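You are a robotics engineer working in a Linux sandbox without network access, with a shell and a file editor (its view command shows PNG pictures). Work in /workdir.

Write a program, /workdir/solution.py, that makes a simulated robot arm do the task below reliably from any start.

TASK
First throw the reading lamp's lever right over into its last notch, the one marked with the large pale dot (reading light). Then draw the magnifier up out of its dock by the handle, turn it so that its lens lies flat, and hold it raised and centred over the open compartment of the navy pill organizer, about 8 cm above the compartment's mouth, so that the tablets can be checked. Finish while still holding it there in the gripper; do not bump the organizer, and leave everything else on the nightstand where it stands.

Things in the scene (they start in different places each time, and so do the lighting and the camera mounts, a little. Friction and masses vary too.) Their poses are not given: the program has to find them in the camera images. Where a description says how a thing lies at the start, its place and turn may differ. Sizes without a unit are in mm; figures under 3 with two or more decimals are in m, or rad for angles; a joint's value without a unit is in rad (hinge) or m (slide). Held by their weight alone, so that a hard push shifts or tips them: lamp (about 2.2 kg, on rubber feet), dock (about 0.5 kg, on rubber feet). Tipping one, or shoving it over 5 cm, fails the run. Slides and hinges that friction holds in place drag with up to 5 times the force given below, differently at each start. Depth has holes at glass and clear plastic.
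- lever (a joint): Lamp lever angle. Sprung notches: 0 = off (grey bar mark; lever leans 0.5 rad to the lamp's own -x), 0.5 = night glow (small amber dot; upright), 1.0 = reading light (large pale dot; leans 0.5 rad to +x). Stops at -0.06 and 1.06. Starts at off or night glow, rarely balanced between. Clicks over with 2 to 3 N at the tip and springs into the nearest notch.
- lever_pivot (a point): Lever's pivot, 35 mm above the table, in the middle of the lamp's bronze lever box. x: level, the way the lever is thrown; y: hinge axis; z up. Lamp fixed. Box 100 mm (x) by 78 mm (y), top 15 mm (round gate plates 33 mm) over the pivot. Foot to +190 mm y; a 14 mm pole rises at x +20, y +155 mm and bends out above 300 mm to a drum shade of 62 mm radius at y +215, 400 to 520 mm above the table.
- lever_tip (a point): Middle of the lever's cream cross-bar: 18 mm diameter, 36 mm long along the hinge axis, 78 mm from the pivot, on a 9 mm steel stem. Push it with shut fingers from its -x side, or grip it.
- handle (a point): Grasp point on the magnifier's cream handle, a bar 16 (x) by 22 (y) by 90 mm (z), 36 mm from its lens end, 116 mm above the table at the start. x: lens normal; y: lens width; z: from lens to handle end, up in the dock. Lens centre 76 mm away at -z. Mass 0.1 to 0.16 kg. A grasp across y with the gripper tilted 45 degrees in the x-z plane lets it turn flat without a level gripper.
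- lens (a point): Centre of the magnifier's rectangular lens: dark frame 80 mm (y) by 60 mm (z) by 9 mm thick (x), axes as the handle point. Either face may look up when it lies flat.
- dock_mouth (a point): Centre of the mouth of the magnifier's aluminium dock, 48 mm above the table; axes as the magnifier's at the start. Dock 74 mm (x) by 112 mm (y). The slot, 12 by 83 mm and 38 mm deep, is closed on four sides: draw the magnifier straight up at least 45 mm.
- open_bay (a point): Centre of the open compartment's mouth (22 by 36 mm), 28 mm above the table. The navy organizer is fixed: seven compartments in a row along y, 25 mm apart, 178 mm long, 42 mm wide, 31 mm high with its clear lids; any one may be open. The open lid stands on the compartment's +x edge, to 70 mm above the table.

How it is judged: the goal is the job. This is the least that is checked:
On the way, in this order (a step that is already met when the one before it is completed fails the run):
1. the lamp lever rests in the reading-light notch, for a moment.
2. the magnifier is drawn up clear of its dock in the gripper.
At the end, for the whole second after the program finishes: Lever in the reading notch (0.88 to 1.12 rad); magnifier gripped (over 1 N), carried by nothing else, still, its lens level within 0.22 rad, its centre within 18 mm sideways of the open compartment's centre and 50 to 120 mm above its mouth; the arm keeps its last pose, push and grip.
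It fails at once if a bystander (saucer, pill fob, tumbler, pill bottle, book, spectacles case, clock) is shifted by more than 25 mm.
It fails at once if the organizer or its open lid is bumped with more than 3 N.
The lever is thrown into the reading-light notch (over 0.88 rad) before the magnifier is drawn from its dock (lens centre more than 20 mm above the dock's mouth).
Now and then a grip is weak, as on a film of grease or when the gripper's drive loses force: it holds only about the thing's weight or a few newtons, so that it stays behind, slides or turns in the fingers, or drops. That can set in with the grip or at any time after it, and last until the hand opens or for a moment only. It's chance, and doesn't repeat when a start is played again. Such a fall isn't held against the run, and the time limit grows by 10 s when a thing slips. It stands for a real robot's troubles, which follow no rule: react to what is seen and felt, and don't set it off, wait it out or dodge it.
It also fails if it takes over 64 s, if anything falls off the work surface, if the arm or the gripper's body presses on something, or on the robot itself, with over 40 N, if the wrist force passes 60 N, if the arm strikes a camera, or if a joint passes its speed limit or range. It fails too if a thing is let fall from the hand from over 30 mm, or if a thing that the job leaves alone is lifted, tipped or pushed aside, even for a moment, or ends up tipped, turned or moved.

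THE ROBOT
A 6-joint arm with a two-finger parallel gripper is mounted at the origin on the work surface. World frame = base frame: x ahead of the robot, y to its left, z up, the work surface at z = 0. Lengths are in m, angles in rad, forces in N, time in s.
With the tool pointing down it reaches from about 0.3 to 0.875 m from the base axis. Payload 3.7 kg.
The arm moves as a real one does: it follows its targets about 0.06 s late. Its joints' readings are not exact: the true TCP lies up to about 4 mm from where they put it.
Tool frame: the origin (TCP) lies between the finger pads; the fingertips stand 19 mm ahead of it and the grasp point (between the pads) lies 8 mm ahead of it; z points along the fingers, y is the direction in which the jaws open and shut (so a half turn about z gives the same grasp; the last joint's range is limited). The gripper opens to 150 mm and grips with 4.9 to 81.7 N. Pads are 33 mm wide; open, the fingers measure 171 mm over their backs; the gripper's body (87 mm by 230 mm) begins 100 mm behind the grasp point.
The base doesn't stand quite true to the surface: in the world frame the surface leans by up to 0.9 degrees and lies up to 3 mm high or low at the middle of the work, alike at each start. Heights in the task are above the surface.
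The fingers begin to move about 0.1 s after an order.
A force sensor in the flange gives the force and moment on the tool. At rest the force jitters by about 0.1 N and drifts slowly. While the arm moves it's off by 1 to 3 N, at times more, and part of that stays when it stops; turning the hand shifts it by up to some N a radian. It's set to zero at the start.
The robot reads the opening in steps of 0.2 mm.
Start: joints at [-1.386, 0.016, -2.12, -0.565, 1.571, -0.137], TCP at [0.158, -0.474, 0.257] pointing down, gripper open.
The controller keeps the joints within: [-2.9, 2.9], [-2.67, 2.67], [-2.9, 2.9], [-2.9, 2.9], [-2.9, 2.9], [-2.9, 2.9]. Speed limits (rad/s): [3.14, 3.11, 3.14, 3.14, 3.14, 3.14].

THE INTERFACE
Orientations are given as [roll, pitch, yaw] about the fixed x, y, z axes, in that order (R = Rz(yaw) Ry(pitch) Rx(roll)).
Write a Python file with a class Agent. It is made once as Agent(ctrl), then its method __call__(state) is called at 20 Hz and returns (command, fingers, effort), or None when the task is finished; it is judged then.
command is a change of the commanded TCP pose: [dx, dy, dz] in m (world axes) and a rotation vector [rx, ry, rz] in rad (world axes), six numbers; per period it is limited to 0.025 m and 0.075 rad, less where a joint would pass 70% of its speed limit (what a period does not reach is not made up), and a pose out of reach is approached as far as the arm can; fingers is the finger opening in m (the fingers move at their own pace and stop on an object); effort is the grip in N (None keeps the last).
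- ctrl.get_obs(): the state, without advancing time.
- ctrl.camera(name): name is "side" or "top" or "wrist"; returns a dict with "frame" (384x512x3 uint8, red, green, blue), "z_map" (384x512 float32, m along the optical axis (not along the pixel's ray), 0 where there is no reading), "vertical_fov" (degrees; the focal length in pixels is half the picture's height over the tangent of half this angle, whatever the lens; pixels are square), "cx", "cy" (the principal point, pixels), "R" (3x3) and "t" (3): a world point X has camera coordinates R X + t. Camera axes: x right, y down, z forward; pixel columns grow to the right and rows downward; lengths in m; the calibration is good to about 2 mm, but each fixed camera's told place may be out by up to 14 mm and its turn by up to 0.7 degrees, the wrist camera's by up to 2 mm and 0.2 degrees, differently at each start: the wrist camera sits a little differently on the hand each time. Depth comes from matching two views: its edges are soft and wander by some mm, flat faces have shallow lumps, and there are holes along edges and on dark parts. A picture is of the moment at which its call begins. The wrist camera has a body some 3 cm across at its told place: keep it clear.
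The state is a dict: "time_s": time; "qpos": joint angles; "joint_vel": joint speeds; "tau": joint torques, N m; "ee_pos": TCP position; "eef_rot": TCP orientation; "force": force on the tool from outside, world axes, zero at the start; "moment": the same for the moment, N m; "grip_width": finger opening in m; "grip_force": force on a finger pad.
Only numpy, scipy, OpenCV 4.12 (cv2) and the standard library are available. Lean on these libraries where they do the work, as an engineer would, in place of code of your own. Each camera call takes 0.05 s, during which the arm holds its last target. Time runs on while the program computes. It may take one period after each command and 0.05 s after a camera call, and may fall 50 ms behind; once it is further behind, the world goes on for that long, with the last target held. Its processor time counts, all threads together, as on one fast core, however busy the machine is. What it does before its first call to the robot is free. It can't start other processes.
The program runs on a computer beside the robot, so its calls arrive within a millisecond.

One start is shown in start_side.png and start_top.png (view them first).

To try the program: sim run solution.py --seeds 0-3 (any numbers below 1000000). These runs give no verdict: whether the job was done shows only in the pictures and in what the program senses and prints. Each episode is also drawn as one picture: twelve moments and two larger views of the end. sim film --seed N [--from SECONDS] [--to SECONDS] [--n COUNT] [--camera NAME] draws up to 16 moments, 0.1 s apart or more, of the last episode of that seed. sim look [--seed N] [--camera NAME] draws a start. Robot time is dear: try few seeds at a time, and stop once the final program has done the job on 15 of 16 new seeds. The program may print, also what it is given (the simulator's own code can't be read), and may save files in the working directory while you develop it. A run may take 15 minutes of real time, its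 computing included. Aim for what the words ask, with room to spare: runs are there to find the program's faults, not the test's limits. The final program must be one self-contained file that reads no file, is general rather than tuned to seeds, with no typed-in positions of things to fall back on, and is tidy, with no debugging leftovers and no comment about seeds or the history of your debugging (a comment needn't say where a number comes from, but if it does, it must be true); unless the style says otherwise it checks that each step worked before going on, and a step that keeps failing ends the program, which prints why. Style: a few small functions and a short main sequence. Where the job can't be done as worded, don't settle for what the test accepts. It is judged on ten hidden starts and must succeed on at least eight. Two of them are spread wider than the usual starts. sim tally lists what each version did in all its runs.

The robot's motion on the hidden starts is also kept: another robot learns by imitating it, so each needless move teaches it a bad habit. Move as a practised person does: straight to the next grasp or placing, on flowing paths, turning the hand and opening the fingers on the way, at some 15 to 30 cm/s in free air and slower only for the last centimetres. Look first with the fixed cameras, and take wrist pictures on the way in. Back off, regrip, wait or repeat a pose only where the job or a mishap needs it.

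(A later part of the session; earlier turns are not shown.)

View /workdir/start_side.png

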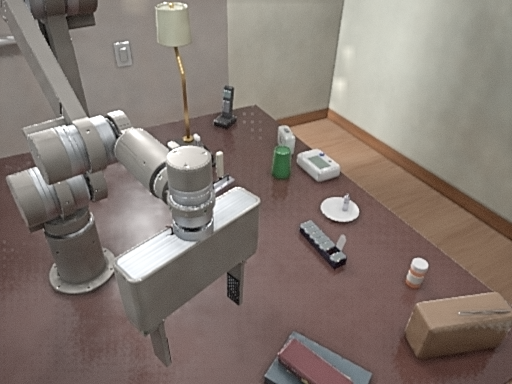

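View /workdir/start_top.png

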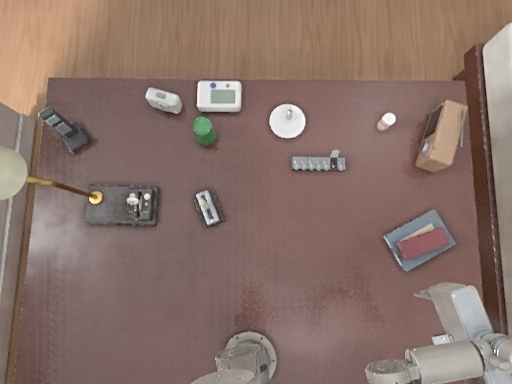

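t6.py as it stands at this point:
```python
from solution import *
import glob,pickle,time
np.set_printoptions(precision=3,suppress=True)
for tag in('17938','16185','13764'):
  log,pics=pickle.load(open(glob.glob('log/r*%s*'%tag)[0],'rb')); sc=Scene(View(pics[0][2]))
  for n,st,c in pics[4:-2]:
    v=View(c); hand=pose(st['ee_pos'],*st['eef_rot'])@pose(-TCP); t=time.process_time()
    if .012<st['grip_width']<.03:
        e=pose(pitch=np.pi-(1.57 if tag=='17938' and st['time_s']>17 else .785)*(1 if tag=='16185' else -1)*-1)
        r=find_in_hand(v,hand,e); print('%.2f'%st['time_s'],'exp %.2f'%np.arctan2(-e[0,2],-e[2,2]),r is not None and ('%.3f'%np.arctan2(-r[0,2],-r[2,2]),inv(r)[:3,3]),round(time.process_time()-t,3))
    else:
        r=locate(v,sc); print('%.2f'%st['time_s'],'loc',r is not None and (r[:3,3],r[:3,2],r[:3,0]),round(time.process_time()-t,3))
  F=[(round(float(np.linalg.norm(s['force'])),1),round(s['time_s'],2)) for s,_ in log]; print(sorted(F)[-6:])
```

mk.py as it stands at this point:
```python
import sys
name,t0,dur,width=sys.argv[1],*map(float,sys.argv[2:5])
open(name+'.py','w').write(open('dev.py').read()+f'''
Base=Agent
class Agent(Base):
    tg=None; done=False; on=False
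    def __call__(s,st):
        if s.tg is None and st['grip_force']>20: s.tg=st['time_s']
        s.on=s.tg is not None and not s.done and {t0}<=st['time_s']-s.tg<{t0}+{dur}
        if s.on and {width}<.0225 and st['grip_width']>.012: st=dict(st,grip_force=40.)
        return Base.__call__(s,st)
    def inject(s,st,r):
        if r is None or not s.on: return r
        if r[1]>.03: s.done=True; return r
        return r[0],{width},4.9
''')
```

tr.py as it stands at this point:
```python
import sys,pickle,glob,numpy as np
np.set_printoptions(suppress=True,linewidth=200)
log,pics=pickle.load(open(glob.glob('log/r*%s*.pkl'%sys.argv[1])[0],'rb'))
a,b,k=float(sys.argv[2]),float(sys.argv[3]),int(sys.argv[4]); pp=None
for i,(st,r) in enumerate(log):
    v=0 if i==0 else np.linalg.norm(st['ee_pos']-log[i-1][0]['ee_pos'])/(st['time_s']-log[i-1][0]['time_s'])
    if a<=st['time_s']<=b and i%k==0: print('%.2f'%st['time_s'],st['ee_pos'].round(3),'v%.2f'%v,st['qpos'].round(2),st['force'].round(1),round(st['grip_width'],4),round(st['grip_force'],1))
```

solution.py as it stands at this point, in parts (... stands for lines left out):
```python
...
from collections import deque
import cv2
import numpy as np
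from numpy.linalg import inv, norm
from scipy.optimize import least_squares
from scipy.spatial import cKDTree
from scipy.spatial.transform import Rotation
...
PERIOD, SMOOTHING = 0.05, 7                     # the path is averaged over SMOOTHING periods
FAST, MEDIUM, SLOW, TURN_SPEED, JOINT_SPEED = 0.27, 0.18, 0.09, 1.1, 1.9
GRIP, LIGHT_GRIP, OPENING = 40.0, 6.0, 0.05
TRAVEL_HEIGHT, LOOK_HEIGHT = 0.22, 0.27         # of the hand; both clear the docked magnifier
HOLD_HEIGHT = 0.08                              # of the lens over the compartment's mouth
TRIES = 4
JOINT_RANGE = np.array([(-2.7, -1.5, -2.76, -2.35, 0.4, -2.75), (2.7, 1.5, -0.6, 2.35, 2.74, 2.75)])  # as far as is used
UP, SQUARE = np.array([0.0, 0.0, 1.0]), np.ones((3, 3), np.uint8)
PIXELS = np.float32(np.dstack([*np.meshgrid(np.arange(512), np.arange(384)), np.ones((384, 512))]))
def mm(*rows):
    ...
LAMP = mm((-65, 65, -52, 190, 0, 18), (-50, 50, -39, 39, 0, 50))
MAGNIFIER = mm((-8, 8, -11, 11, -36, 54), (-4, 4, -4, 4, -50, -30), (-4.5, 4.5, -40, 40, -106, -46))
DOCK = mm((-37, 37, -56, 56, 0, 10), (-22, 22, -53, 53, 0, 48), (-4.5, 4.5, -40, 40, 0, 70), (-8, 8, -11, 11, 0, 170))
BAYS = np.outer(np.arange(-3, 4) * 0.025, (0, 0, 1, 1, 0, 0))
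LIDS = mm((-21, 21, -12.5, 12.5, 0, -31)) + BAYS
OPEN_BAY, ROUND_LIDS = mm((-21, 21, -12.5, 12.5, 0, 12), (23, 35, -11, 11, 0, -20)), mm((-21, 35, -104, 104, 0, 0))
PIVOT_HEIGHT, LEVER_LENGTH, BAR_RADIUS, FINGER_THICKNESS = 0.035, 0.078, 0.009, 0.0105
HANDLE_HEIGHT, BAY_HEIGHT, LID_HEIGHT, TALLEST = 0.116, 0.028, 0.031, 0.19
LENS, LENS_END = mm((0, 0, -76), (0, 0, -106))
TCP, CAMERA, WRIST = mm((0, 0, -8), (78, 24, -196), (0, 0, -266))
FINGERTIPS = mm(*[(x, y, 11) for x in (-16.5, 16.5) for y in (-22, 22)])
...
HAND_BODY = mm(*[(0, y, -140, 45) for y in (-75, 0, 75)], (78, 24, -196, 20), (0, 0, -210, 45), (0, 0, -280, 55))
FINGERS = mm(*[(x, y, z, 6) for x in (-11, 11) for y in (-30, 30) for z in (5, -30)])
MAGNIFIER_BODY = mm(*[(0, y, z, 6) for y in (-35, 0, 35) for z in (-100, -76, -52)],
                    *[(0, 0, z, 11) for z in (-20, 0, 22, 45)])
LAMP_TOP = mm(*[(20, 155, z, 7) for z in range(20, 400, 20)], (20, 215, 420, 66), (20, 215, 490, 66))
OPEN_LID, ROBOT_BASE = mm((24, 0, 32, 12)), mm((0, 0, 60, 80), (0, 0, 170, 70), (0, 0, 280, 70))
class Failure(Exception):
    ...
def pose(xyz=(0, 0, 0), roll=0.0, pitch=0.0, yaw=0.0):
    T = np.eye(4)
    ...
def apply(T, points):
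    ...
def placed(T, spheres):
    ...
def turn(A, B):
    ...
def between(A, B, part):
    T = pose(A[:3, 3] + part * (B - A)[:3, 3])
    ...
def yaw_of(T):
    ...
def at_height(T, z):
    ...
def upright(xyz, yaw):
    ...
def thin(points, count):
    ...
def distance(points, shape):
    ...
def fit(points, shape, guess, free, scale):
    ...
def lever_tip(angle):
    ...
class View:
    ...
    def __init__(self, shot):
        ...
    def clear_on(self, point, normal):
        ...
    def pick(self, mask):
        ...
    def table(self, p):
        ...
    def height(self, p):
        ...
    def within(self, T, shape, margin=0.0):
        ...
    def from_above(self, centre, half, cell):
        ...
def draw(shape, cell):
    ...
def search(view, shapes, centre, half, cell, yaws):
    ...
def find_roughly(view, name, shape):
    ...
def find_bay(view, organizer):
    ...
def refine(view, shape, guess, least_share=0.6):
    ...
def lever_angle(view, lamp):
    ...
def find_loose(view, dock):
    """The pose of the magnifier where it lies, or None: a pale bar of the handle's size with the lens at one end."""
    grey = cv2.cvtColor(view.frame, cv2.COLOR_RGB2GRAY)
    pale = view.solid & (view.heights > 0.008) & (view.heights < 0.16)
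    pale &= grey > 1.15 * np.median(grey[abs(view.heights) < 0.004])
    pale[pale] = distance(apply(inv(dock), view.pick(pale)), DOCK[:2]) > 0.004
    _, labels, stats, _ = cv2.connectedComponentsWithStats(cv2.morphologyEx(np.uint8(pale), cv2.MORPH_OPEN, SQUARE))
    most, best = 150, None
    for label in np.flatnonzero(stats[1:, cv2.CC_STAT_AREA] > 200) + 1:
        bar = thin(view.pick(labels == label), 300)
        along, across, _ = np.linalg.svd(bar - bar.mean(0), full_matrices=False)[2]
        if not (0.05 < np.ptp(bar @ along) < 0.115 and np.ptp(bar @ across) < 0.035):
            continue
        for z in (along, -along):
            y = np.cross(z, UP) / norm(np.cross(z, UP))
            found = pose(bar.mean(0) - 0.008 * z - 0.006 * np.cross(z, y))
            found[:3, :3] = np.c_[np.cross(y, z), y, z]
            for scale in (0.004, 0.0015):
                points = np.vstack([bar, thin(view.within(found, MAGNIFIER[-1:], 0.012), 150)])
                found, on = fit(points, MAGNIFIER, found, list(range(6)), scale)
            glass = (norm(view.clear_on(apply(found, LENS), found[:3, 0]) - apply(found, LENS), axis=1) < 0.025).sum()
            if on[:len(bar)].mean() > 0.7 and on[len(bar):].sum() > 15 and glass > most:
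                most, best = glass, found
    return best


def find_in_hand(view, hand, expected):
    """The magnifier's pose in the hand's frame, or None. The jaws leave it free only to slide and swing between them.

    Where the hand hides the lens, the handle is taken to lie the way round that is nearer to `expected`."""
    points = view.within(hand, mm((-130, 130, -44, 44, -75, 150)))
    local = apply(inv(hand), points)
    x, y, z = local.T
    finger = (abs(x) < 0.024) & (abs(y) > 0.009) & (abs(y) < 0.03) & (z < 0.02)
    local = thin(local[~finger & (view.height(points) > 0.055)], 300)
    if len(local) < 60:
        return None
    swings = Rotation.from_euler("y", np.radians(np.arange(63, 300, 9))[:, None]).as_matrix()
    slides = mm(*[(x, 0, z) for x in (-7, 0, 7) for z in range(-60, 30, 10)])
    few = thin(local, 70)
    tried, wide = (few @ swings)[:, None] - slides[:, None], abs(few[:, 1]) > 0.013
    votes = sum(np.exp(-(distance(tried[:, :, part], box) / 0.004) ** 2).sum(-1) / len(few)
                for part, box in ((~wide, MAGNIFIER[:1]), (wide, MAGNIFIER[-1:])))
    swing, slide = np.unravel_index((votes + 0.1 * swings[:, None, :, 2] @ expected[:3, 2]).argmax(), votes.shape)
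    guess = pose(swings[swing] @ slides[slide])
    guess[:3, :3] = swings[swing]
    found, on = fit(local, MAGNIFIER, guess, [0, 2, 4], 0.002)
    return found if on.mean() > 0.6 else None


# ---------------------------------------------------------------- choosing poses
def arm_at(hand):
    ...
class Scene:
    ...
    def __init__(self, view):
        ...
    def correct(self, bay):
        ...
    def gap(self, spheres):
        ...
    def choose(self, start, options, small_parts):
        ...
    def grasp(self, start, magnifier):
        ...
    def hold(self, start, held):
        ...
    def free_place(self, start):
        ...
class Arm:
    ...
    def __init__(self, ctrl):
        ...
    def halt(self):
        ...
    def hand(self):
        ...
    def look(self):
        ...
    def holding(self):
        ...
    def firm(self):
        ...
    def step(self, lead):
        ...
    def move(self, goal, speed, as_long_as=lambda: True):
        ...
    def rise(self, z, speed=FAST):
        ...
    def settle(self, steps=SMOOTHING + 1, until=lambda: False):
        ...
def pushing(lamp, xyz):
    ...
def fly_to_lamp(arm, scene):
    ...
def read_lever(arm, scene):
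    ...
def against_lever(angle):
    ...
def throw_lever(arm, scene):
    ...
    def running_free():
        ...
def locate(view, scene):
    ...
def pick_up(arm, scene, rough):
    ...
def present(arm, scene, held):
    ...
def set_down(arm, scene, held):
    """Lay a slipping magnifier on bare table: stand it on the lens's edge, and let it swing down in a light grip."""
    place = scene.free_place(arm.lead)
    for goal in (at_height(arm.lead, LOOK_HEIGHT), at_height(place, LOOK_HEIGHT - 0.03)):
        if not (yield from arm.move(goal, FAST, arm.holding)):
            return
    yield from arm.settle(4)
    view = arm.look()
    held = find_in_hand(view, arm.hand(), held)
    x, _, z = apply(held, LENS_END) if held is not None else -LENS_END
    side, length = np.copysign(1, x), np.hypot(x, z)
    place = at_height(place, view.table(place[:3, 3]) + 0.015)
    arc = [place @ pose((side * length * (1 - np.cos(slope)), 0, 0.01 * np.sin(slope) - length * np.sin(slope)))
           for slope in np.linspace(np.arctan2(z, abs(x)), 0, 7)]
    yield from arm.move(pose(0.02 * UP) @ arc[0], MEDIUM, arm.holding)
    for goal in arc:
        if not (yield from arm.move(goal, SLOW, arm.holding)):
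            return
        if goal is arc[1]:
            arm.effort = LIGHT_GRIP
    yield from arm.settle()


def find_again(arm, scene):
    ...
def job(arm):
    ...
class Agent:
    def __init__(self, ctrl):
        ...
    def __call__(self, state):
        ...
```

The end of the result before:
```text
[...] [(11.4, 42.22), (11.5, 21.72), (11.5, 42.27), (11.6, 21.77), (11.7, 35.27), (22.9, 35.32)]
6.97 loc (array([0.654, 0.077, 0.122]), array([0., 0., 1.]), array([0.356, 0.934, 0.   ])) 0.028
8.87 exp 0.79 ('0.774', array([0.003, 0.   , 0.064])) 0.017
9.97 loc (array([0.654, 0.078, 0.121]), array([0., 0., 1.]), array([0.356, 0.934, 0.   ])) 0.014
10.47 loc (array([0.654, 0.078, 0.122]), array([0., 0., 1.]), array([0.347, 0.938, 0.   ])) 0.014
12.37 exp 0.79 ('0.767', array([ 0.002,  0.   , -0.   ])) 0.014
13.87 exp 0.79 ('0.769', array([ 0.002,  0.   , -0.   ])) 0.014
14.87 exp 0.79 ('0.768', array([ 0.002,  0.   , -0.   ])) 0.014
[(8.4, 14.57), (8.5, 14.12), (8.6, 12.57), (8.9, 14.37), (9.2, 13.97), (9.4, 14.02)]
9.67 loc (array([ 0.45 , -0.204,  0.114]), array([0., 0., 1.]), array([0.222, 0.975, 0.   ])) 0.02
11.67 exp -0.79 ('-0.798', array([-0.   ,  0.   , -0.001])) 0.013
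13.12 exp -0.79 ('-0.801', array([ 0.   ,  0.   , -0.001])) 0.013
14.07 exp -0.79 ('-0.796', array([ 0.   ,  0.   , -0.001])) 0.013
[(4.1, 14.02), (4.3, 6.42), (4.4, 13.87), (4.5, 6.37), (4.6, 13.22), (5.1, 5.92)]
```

```bash
cd /workdir; python3 - <<'E'
s=open('solution.py').read()
def rep(a,b):
    global s
    assert s.count(a)==1,a
    s=s.replace(a,b)
rep("0.006 * np.cross(z, y)","0.007 * np.cross(y, z)")
rep('''    return found if on.mean() > 0.6 else None


# ----''','''    if on.mean() < 0.6:
        return None
    if (abs(local[on, 1]) > 0.015).sum() < 10:      # no lens frame in sight: the handle's end tells how far it has slid
        found = found @ pose((apply(inv(found), local[on])[:, 2].max() - MAGNIFIER[0, 5]) * UP)
    return found


# ----''')
rep("view.table(place[:3, 3]) + 0.015)","view.table(place[:3, 3]) + 0.019)")
rep("0, 0.01 * np.sin(slope) - length * np.sin(slope)))","0, (0.016 - length) * np.sin(slope)))")
rep('''        if goal is arc[1]:
            arm.effort = LIGHT_GRIP
''','''        arm.effort = LIGHT_GRIP
''')
open('solution.py','w').write(s)
E
OPENBLAS_NUM_THREADS=1 python3 t6.py | head -25;  python3 mk.py inj_swing 0.9 99 0.0219; sim run inj_drop.py --seeds 10; sim run inj_swing.py --seeds 11
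```

```text
8.52 loc (array([ 0.517, -0.213,  0.121]), array([0., 0., 1.]), array([ 0.112, -0.994,  0.   ])) 0.022
10.42 exp -0.79 ('-0.794', array([0.   , 0.   , 0.002])) 0.015
11.87 exp -0.79 ('-0.793', array([0.001, 0.   , 0.003])) 0.016
13.07 exp -0.79 ('-0.794', array([0.001, 0.   , 0.002])) 0.015
16.52 loc (array([ 0.428, -0.01 ,  0.016]), array([ 0.112, -0.993,  0.038]), array([0.002, 0.039, 0.999])) 0.085
16.62 loc (array([ 0.428, -0.01 ,  0.016]), array([ 0.106, -0.993,  0.043]), array([-0.013,  0.042,  0.999])) 0.067
19.57 exp -1.57 ('-1.580', array([0.008, 0.   , 0.001])) 0.014
20.12 exp -1.57 ('-1.583', array([0.008, 0.   , 0.001])) 0.014
23.37 loc (array([ 0.426, -0.01 ,  0.016]), array([ 0.14 , -0.989,  0.041]), array([-0.012,  0.04 ,  0.999])) 0.081
24.92 loc False 0.08
28.57 exp -1.57 ('-1.554', array([0.005, 0.   , 0.015])) 0.02
29.17 exp -1.57 ('-1.567', array([0.005, 0.   , 0.015])) 0.016
30.12 exp -1.57 ('-1.559', array([0.005, 0.   , 0.016])) 0.016
30.62 exp -1.57 ('-1.558', array([0.005, 0.   , 0.015])) 0.018
31.02 exp -1.57 ('-1.558', array([0.006, 0.   , 0.015])) 0.018
31.42 exp -1.57 ('-1.554', array([0.005, 0.   , 0.014])) 0.017
31.82 exp -1.57 ('-1.565', array([0.005, 0.   , 0.015])) 0.017
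32.22 exp -1.57 ('-1.561', array([0.005, 0.   , 0.014])) 0.017
33.67 exp -1.57 ('-1.556', array([0.005, 0.   , 0.015])) 0.016
36.92 loc (array([0.388, 0.031, 0.017]), array([ 0.138, -0.99 ,  0.038]), array([-0.006,  0.038,  0.999])) 0.072
37.02 loc (array([0.388, 0.031, 0.017]), array([ 0.142, -0.989,  0.04 ]), array([-0.004,  0.04 ,  0.999])) 0.097
39.97 exp -1.57 ('-1.580', array([0.007, 0.   , 0.002])) 0.013
40.62 exp -1.57 ('-1.579', array([0.008, 0.   , 0.001])) 0.016
43.87 loc (array([ 0.386, -0.01 ,  0.016]), array([ 0.163, -0.986,  0.041]), array([-0.013,  0.04 ,  0.999])) 0.081
[(11.4, 42.22), (11.5, 21.72), (11.5, 42.27), (11.6, 21.77), (11.7, 35.27), (22.9, 35.32)]
seed 10: ran (18.97 s, 0.28 s of it while the program computed)
  peaks (forces smoothed over 0.04 s; joint_speed as a share of its limit): {'wrist_N': 3.64, 'joint_speed': 0.41}
  printed:
    0.00 refine [ 0.4859 -0.0451  0.0029] z[0. 0. 1.] yaw 1.31  (20ms)
    0.00 find_bay [ 0.5103 -0.3182  0.0257] z[0. 0. 1.] yaw -0.06  (27ms)
    1.97 find_bay [ 0.5131 -0.3214  0.0269] z[0. 0. 1.] yaw -0.06  (27ms)
    3.92 refine [0.5096 0.2849 0.0062] z[0. 0. 1.] yaw -0.20  (15ms)
    3.92 lever_angle -0.00  (3ms)
    5.97 refine [0.5125 0.2854 0.0063] z[0. 0. 1.] yaw -0.19  (8ms)
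    5.97 lever_angle 0.99  (4ms)
    5.97 grasp [ 0.4887 -0.0482  0.1201] z[ 0.18  0.68 -0.71] yaw -1.83 gap 0.169 q [-0.62  0.34 -2.31 -0.74  2.29  1.08] (0ms)
    7.57 refine [ 0.4875 -0.0473  0.0029] z[0. 0. 1.] yaw 1.32  (15ms)
    7.57 grasp [ 0.4875 -0.0473  0.1189] z[ 0.17  0.69 -0.71] yaw -1.82 gap 0.169 q [-0.62  0.34 -2.31 -0.73  2.29  1.07] (3ms)
    9.47 find_in_hand  ang 0.767 slide -0.0006 lens [ 0.4873 -0.0478  0.1078] lvl 1.553 (15ms)
    9.47 hold [ 0.5318 -0.2483  0.1051] z[-0.18 -0.7  -0.69] yaw -1.82 gap 0.168 q [-0.23  0.66 -2.13 -1.2   0.77  1.61] (0ms)
    10.67 find_in_hand  ang 0.889 slide 0.0188 lens [ 0.5013 -0.1979  0.0796] lvl 0.476 (27ms)
    The magnifier slipped; taking a new grip.
    10.67 free_place [0.393  0.0768 0.0139] z[-0.  0. -1.] yaw -1.82 gap 0.057 q [ 0.02  0.68 -2.71 -1.82  1.57  1.84] (43ms)
    11.52 refine [ 0.4912 -0.0473  0.001 ] z[0. 0. 1.] yaw 1.32  (15ms)
    11.52 find_loose [ 0.3827 -0.0979  0.0091] z[ 0.42 -0.9   0.05] yaw 2.26  (148ms)
    11.52 grasp [ 0.3827 -0.0979  0.0091] z[ 0.03 -0.04 -1.  ] yaw -1.13 gap 0.043 q [-0.41  0.79 -2.76 -2.02  1.55  0.72] (7ms)
    12.28 refine [ 0.4881 -0.0462  0.0015] z[0. 0. 1.] yaw 1.33  (20ms)
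    12.28 find_loose [ 0.3733 -0.0996  0.0095] z[ 0.15 -0.99  0.04] yaw 1.90  (63ms)
    12.28 grasp [ 0.3756 -0.1144  0.0101] z[ 0.01 -0.04 -1.  ] yaw -1.42 gap 0.043 q [-0.45  0.77 -2.75 -1.98  1.54  0.97] (3ms)
    15.32 find_in_hand  ang -1.580 slide 0.0137 lens [ 0.3616 -0.0257  0.1771] lvl 0.034 (27ms)
    15.32 hold [ 0.5265 -0.4101  0.1115] z[ 0.   -0.01 -1.  ] yaw -1.42 gap 0.154 q [-0.76  0.59 -1.82 -0.85  1.57  0.66] (4ms)
    16.48 find_in_hand  ang -1.578 slide 0.0121 lens [ 0.4702 -0.2398  0.1988] lvl 0.010 (19ms)
    16.48 hold [ 0.5262 -0.4086  0.1117] z[ 0.   -0.01 -1.  ] yaw -1.42 gap 0.154 q [-0.76  0.59 -1.82 -0.85  1.57  0.66] (3ms)
    17.48 find_in_hand  ang -1.576 slide 0.0136 lens [ 0.5125 -0.3199  0.1067] lvl 0.002 (20ms)
    stalls [(0.0, 0.27), (1.97, 0.1), (3.92, 0.1), (5.97, 0.1), (7.57, 0.1), (9.47, 0.1), (10.67, 0.1), (11.52, 0.16), (12.28, 0.1), (15.32, 0.1), (16.48, 0.1)]
    log 1799217542_25933
    lamp before/after (top):
    17.48 refine [0.5068 0.29   0.0101] z[0. 0. 1.] yaw -0.20  (16ms)
    17.48 refine [0.509  0.2889 0.0101] z[0. 0. 1.] yaw -0.19  (7ms)
seed 10 drawn, picture: /workdir/pics/film_30_10.png
1 run
seed 11: ran (23.84 s, 0.34 s of it while the program computed)
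  peaks (forces smoothed over 0.04 s; joint_speed as a share of its limit): {'wrist_N': 5.29, 'joint_speed': 0.58}
  printed:
    0.00 refine [ 0.5612 -0.02    0.0023] z[0. 0. 1.] yaw -1.23  (24ms)
    0.00 find_bay [ 0.559  -0.2366  0.028 ] z[0. 0. 1.] yaw 0.11  (23ms)
    2.27 find_bay [ 0.5713 -0.2383  0.0289] z[0. 0. 1.] yaw 0.11  (27ms)
    4.53 refine [0.4431 0.412  0.0093] z[0. 0. 1.] yaw -0.08  (11ms)
    4.53 lever_angle 0.06  (3ms)
    6.53 refine [0.4453 0.4124 0.0096] z[0. 0. 1.] yaw -0.06  (16ms)
    6.53 lever_angle 0.97  (0ms)
    6.53 grasp [ 0.5734 -0.0217  0.1192] z[-0.24  0.67 -0.71] yaw -1.23 gap 0.113 q [-0.4   0.58 -1.64 -0.05  2.12  0.65] (3ms)
    8.53 refine [ 0.5758 -0.0196  0.0049] z[0. 0. 1.] yaw -1.17  (24ms)
    8.53 grasp [ 0.5758 -0.0196  0.1209] z[-0.27  0.65 -0.71] yaw -1.17 gap 0.118 q [-0.39  0.59 -1.59  0.01  2.09  0.61] (3ms)
    10.43 find_in_hand  ang 0.767 slide 0.0002 lens [ 0.5766 -0.0208  0.1082] lvl 1.554 (16ms)
    10.43 hold [ 0.5417 -0.1681  0.1064] z[ 0.28 -0.66 -0.69] yaw -1.17 gap 0.150 q [-0.13  0.96 -2.39 -2.26  0.9   0.87] (4ms)
    12.03 find_in_hand  ang 0.766 slide 0.0001 lens [ 0.5792 -0.2023  0.1884] lvl 0.205 (15ms)
    The magnifier slipped; taking a new grip.
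    12.03 free_place [ 0.3858 -0.2303  0.0159] z[-0. -0. -1.] yaw -1.17 gap 0.107 q [-0.69  0.64 -2.55 -1.62  1.57  0.48] (39ms)
    13.32 find_in_hand  ang 0.080 slide -0.0005 lens [ 0.3991 -0.2363  0.1692] lvl 1.438 (20ms)
    17.52 refine [ 0.5755 -0.0198  0.0031] z[0. 0. 1.] yaw -1.18  (15ms)
    17.52 find_loose [ 0.3833 -0.2277  0.0101] z[-0.38  0.92  0.06] yaw -1.13  (68ms)
    17.52 grasp [ 0.3891 -0.2416  0.0091] z[-0.03  0.06 -1.  ] yaw -1.18 gap 0.103 q [-0.72  0.62 -2.48 -1.47  1.6   0.46] (8ms)
    17.62 refine [ 0.5747 -0.0203  0.0031] z[0. 0. 1.] yaw -1.18  (15ms)
    17.62 find_loose [ 0.3837 -0.2273  0.0101] z[-0.37  0.93  0.06] yaw -1.22  (55ms)
    17.62 grasp [ 0.3893 -0.2412  0.0091] z[-0.02  0.06 -1.  ] yaw -1.19 gap 0.103 q [-0.72  0.62 -2.48 -1.48  1.6   0.47] (8ms)
    20.68 find_in_hand  ang 1.571 slide -0.0160 lens [ 0.411  -0.296   0.1739] lvl 0.060 (24ms)
    20.68 hold [ 0.5488 -0.1826  0.1161] z[-0.  0. -1.] yaw -1.19 gap 0.150 q [-0.44  0.44 -2.1  -0.97  1.57  0.75] (3ms)
    21.27 find_in_hand  ang 1.571 slide -0.0151 lens [ 0.5002 -0.264   0.2014] lvl 0.023 (24ms)
    21.27 hold [ 0.5485 -0.1817  0.116 ] z[-0.  0. -1.] yaw -1.19 gap 0.151 q [-0.44  0.44 -2.1  -0.97  1.57  0.75] (3ms)
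    22.23 find_in_hand  ang 1.572 slide -0.0144 lens [ 0.5713 -0.239   0.1089] lvl 0.001 (28ms)
    stalls [(0.0, 0.28), (2.27, 0.1), (4.53, 0.1), (6.53, 0.1), (8.53, 0.1), (10.43, 0.1), (12.03, 0.1), (13.32, 0.1), (17.52, 0.1), (17.62, 0.1), (20.68, 0.1), (21.27, 0.1)]
    log 1799217572_27122
    lamp before/after (top):
    22.23 refine [0.4284 0.4125 0.0088] z[0. 0. 1.] yaw -0.05  (12ms)
    22.23 refine [0.4299 0.41   0.0088] z[0. 0. 1.] yaw -0.05  (15ms)
seed 11 drawn, picture: /workdir/pics/film_31_11.png
1 run
```

View /workdir/pics/film_30_10.png

```bash
cd /workdir; sim film --seed 11 --from 12 --to 20 --n 16 --camera side; python3 tr.py 25933 4.2 6 1;python3 tr.py 25933 10.2 12.4 2; sim tally | tail -8
```

View /workdir/pics/part_2_11.png

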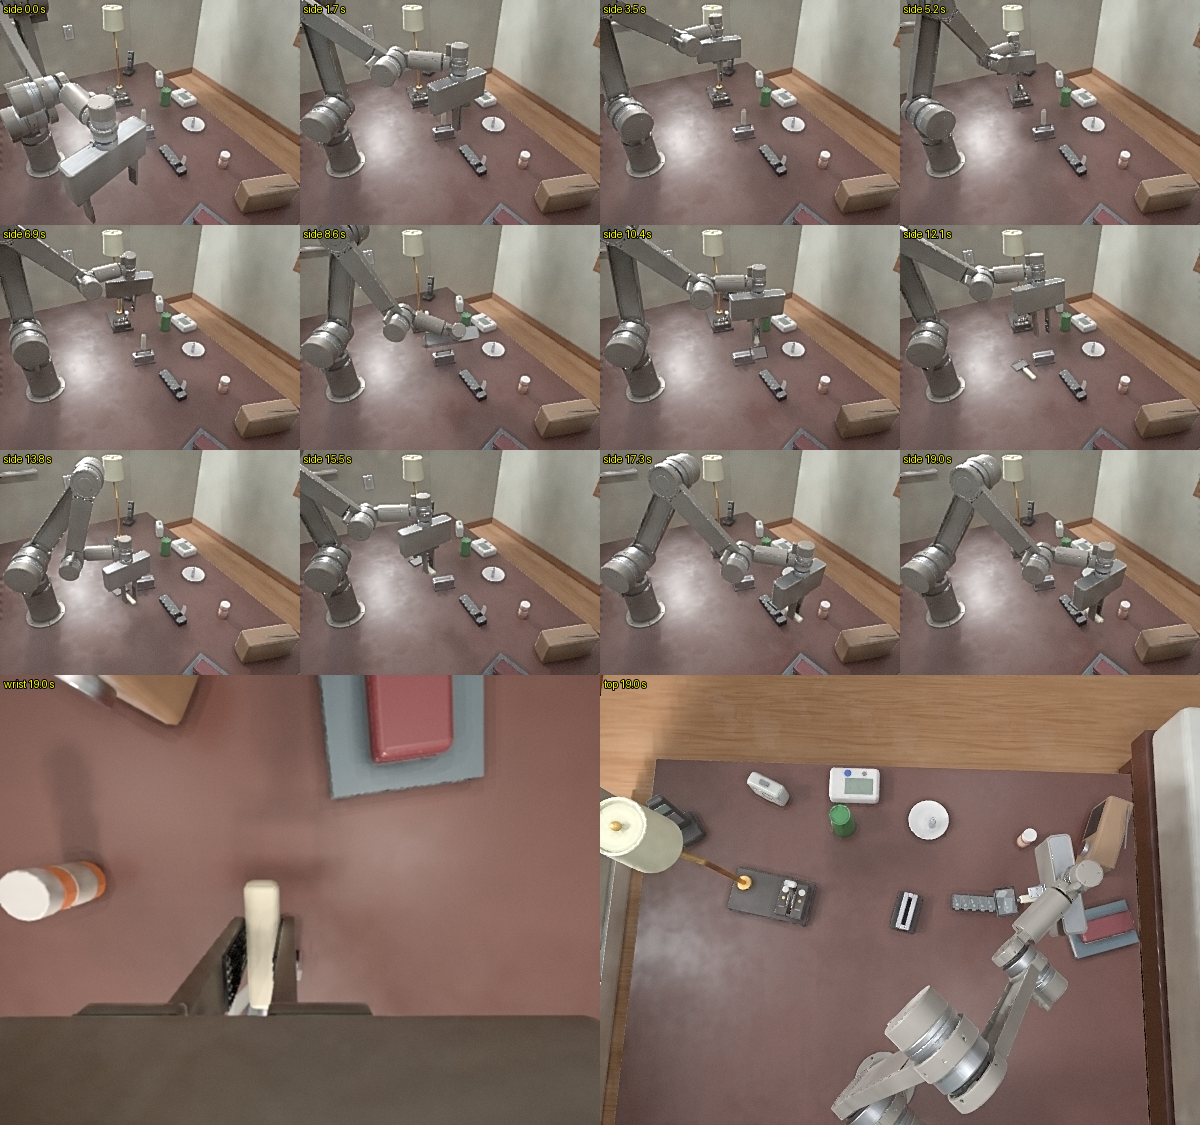

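```text
picture: /workdir/pics/part_2_11.png
4.22 [0.424 0.301 0.188] v0.20 [ 0.49  0.19 -2.2  -0.82  1.57  2.24] [0.  2.6 0.7] 0.0004 0.0
4.27 [0.425 0.301 0.179] v0.19 [ 0.49  0.21 -2.21 -0.85  1.57  2.25] [0.4 2.6 0.2] 0.0004 0.0
4.32 [0.425 0.302 0.169] v0.18 [ 0.49  0.23 -2.22 -0.88  1.57  2.25] [-0.5  2.   0.2] 0.0004 0.0
4.37 [0.425 0.302 0.16 ] v0.18 [ 0.49  0.26 -2.23 -0.92  1.57  2.25] [ 0.1  1.  -0.7] 0.0004 0.0
4.42 [0.426 0.302 0.151] v0.18 [ 0.49  0.28 -2.24 -0.95  1.57  2.25] [0.5 0.5 0.4] 0.0004 0.0
4.47 [0.426 0.302 0.142] v0.18 [ 0.49  0.3  -2.25 -0.98  1.57  2.25] [-0.1  0.   0.8] 0.0004 0.0
4.52 [0.426 0.302 0.133] v0.18 [ 0.49  0.32 -2.26 -1.02  1.57  2.25] [-1.3  0.5  1.4] 0.0004 0.0
4.57 [0.427 0.302 0.125] v0.18 [ 0.49  0.35 -2.27 -1.05  1.57  2.25] [-0.1  0.   0.6] 0.0004 0.0
4.62 [0.427 0.302 0.116] v0.18 [ 0.48  0.37 -2.28 -1.08  1.57  2.25] [ 0.8  0.5 -0.6] 0.0004 0.0
4.67 [0.428 0.301 0.108] v0.16 [ 0.48  0.4  -2.28 -1.11  1.57  2.25] [-0.6  0.3 -1. ] 0.0004 0.0
4.72 [0.429 0.301 0.101] v0.13 [ 0.48  0.41 -2.28 -1.12  1.57  2.25] [ 0.3  1.  -1.5] 0.0004 0.0
4.77 [0.432 0.3   0.098] v0.09 [ 0.48  0.43 -2.28 -1.13  1.57  2.24] [-1.3  1.9 -1.4] 0.0004 0.0
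4.82 [0.436 0.299 0.097] v0.09 [ 0.47  0.43 -2.27 -1.13  1.57  2.24] [-0.   1.1 -0.8] 0.0004 0.0
4.87 [0.442 0.298 0.098] v0.12 [ 0.47  0.44 -2.26 -1.12  1.57  2.23] [ 0.1  2.3 -0.8] 0.0004 0.0
4.92 [0.449 0.297 0.101] v0.15 [ 0.46  0.43 -2.24 -1.1   1.57  2.23] [-0.7  1.9 -0.5] 0.0004 0.0
4.97 [0.456 0.296 0.106] v0.17 [ 0.45  0.43 -2.22 -1.08  1.57  2.22] [-2.4  1.4 -3.2] 0.0004 1.3
5.02 [0.463 0.294 0.111] v0.18 [ 0.44  0.42 -2.2  -1.05  1.57  2.21] [-4.5  1.5 -2.8] 0.0004 1.4
5.07 [0.471 0.293 0.116] v0.19 [ 0.43  0.42 -2.18 -1.03  1.57  2.2 ] [-0.8 -0.  -1.6] 0.0004 0.6
5.12 [0.48  0.292 0.12 ] v0.19 [ 0.42  0.42 -2.16 -1.01  1.57  2.19] [-1.3  0.8 -1.9] 0.0004 0.2
5.17 [0.488 0.29  0.124] v0.18 [ 0.42  0.42 -2.14 -1.    1.57  2.19] [-2.3  1.2 -0.7] 0.0004 0.5
5.22 [0.496 0.289 0.126] v0.17 [ 0.41  0.43 -2.12 -0.98  1.57  2.18] [-3.8  2.1 -2.7] 0.0004 1.6
5.27 [0.503 0.287 0.126] v0.15 [ 0.4   0.44 -2.1  -0.97  1.57  2.17] [-4.3  1.7 -0.5] 0.0004 2.1
5.32 [0.511 0.286 0.126] v0.15 [ 0.39  0.45 -2.08 -0.96  1.57  2.16] [-0.1  0.9 -0.8] 0.0004 0.5
5.37 [0.517 0.284 0.125] v0.13 [ 0.39  0.46 -2.07 -0.96  1.57  2.16] [ 1.1  1.1 -0.5] 0.0004 0.0
5.42 [0.522 0.283 0.123] v0.10 [ 0.38  0.46 -2.06 -0.96  1.57  2.15] [ 1.6  1.3 -0.8] 0.0004 0.0
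5.47 [0.525 0.282 0.121] v0.07 [ 0.38  0.47 -2.05 -0.96  1.57  2.15] [0.5 0.7 0.2] 0.0004 0.1
5.52 [0.526 0.282 0.12 ] v0.05 [ 0.38  0.48 -2.05 -0.96  1.57  2.15] [0.3 2.1 1. ] 0.0004 0.5
5.57 [0.527 0.281 0.119] v0.02 [ 0.38  0.48 -2.05 -0.96  1.57  2.15] [-0.1  1.6  0.7] 0.0004 0.4
5.62 [0.526 0.281 0.119] v0.01 [ 0.38  0.48 -2.05 -0.95  1.57  2.15] [-0.2  1.1 -0.8] 0.0004 0.0
5.67 [0.525 0.281 0.12 ] v0.04 [ 0.38  0.47 -2.05 -0.94  1.57  2.15] [ 0.4  1.6 -1.2] 0.0004 0.0
5.72 [0.524 0.281 0.123] v0.07 [ 0.38  0.47 -2.05 -0.93  1.57  2.15] [ 0.7  0.9 -1.3] 0.0004 0.0
5.77 [0.523 0.281 0.128] v0.10 [ 0.38  0.45 -2.04 -0.92  1.57  2.15] [ 0.3  1.5 -1.6] 0.0004 0.0
5.82 [0.521 0.281 0.135] v0.13 [ 0.38  0.44 -2.04 -0.9   1.57  2.15] [ 0.5  0.7 -1.6] 0.0004 0.0
5.87 [0.519 0.282 0.142] v0.16 [ 0.38  0.42 -2.04 -0.88  1.57  2.15] [ 1.4  1.6 -2. ] 0.0004 0.0
5.92 [0.517 0.282 0.151] v0.18 [ 0.38  0.4  -2.04 -0.86  1.57  2.15] [ 0.9  1.7 -0.1] 0.0004 0.0
5.97 [0.515 0.283 0.16 ] v0.19 [ 0.39  0.38 -2.03 -0.84  1.57  2.16] [-0.3  2.3  0.2] 0.0004 0.0
10.27 [ 0.501 -0.116  0.219] v0.12 [-0.45  0.11 -2.15 -0.65  1.75  1.37] [-1.1  0.9  0. ] 0.0219 40.0
10.37 [ 0.504 -0.127  0.217] v0.12 [-0.41  0.13 -2.14 -0.69  1.64  1.41] [ 2.1  1.2 -1.4] 0.0219 40.0
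10.47 [ 0.507 -0.138  0.216] v0.12 [-0.38  0.15 -2.14 -0.72  1.54  1.44] [ 1.  -0.3 -1.6] 0.0219 4.9
10.57 [ 0.51  -0.148  0.214] v0.10 [-0.35  0.17 -2.13 -0.74  1.44  1.47] [ 1.1  0.9 -1.1] 0.0258 0.0
10.67 [ 0.512 -0.155  0.212] v0.07 [-0.32  0.19 -2.13 -0.76  1.36  1.49] [ 0.1  0.8 -0.7] 0.0312 0.0
10.82 [ 0.513 -0.16   0.212] v0.05 [-0.31  0.2  -2.12 -0.76  1.32  1.51] [ 0.1  0.2 -0.2] 0.0319 0.0
10.92 [ 0.513 -0.161  0.22 ] v0.10 [-0.31  0.19 -2.11 -0.73  1.32  1.51] [ 0.3  1.5 -2.2] 0.0319 0.0
11.02 [ 0.513 -0.161  0.237] v0.20 [-0.31  0.16 -2.08 -0.67  1.32  1.51] [ 1.   0.9 -3.2] 0.021 0.0
11.12 [ 0.512 -0.157  0.258] v0.21 [-0.31  0.12 -2.05 -0.61  1.32  1.51] [ 1.  -0.6  0.9] 0.005 0.0
11.22 [ 0.507 -0.148  0.273] v0.17 [-0.3   0.08 -2.04 -0.56  1.33  1.53] [ 0.1  0.7 -0. ] 0.0007 0.0
11.32 [ 0.502 -0.137  0.278] v0.12 [-0.28  0.05 -2.04 -0.54  1.34  1.54] [ 1.1 -0.   1.3] 0.0115 0.0
11.42 [ 0.497 -0.128  0.275] v0.11 [-0.27  0.04 -2.06 -0.54  1.35  1.55] [-0.3  1.4 -0. ] 0.0284 0.0
11.52 [ 0.495 -0.125  0.273] v0.01 [-0.27  0.04 -2.07 -0.54  1.35  1.55] [ 0.5  0.3 -0.4] 0.0451 0.0
11.72 [ 0.495 -0.125  0.273] v0.01 [-0.27  0.04 -2.07 -0.54  1.35  1.54] [1.3 0.2 0.5] 0.0499 0.0
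11.82 [ 0.489 -0.123  0.27 ] v0.08 [-0.28  0.02 -2.1  -0.56  1.36  1.49] [ 1.3  1.1 -0.1] 0.0499 0.0
11.93 [ 0.477 -0.12   0.265] v0.14 [-0.29 -0.   -2.14 -0.59  1.38  1.41] [ 1.6 -0.  -0.8] 0.0499 0.0
12.03 [ 0.461 -0.116  0.259] v0.20 [-0.3  -0.04 -2.21 -0.63  1.41  1.3 ] [ 1.8 -0.2 -0.1] 0.0499 0.0
12.12 [ 0.442 -0.111  0.251] v0.20 [-0.32 -0.08 -2.27 -0.66  1.44  1.18] [ 0.7 -0.2 -0.6] 0.0499 0.0
12.22 [ 0.425 -0.107  0.245] v0.19 [-0.34 -0.12 -2.33 -0.69  1.47  1.05] [ 1.2 -1.7  0.7] 0.0499 0.0
12.38 [ 0.404 -0.102  0.236] v0.13 [-0.37 -0.17 -2.4  -0.71  1.5   0.91] [0.4 0.3 1. ] 0.0499 0.0
version 6, dev.py: 2 runs, on seeds 2,5; peak wrist force 5 N, highest fall 0 mm, largest shift of a thing to be left alone 0 mm
version 7, inj_stay.py: 1 runs, on seeds 8; peak wrist force 5 N, highest fall 0 mm, largest shift of a thing to be left alone 0 mm
version 8, inj_swing.py: 1 runs, on seeds 9; peak wrist force 16 N, highest fall 2 mm, largest shift of a thing to be left alone 0 mm
version 9, inj_drop.py: 2 runs, on seeds 10; peak wrist force 61 N, highest fall 74 mm, largest shift of a thing to be left alone 0 mm
version 10, lev.py: 1 runs, on seeds 10; peak wrist force 14 N, highest fall 0 mm, largest shift of a thing to be left alone 0 mm
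version 11, lev.py: 1 runs, on seeds 10; peak wrist force 12 N, highest fall 0 mm, largest shift of a thing to be left alone 0 mm
version 12, inj_swing.py: 1 runs, on seeds 11; peak wrist force 5 N, highest fall 1 mm, largest shift of a thing to be left alone 0 mm
The program as it stands hasn't run.
```

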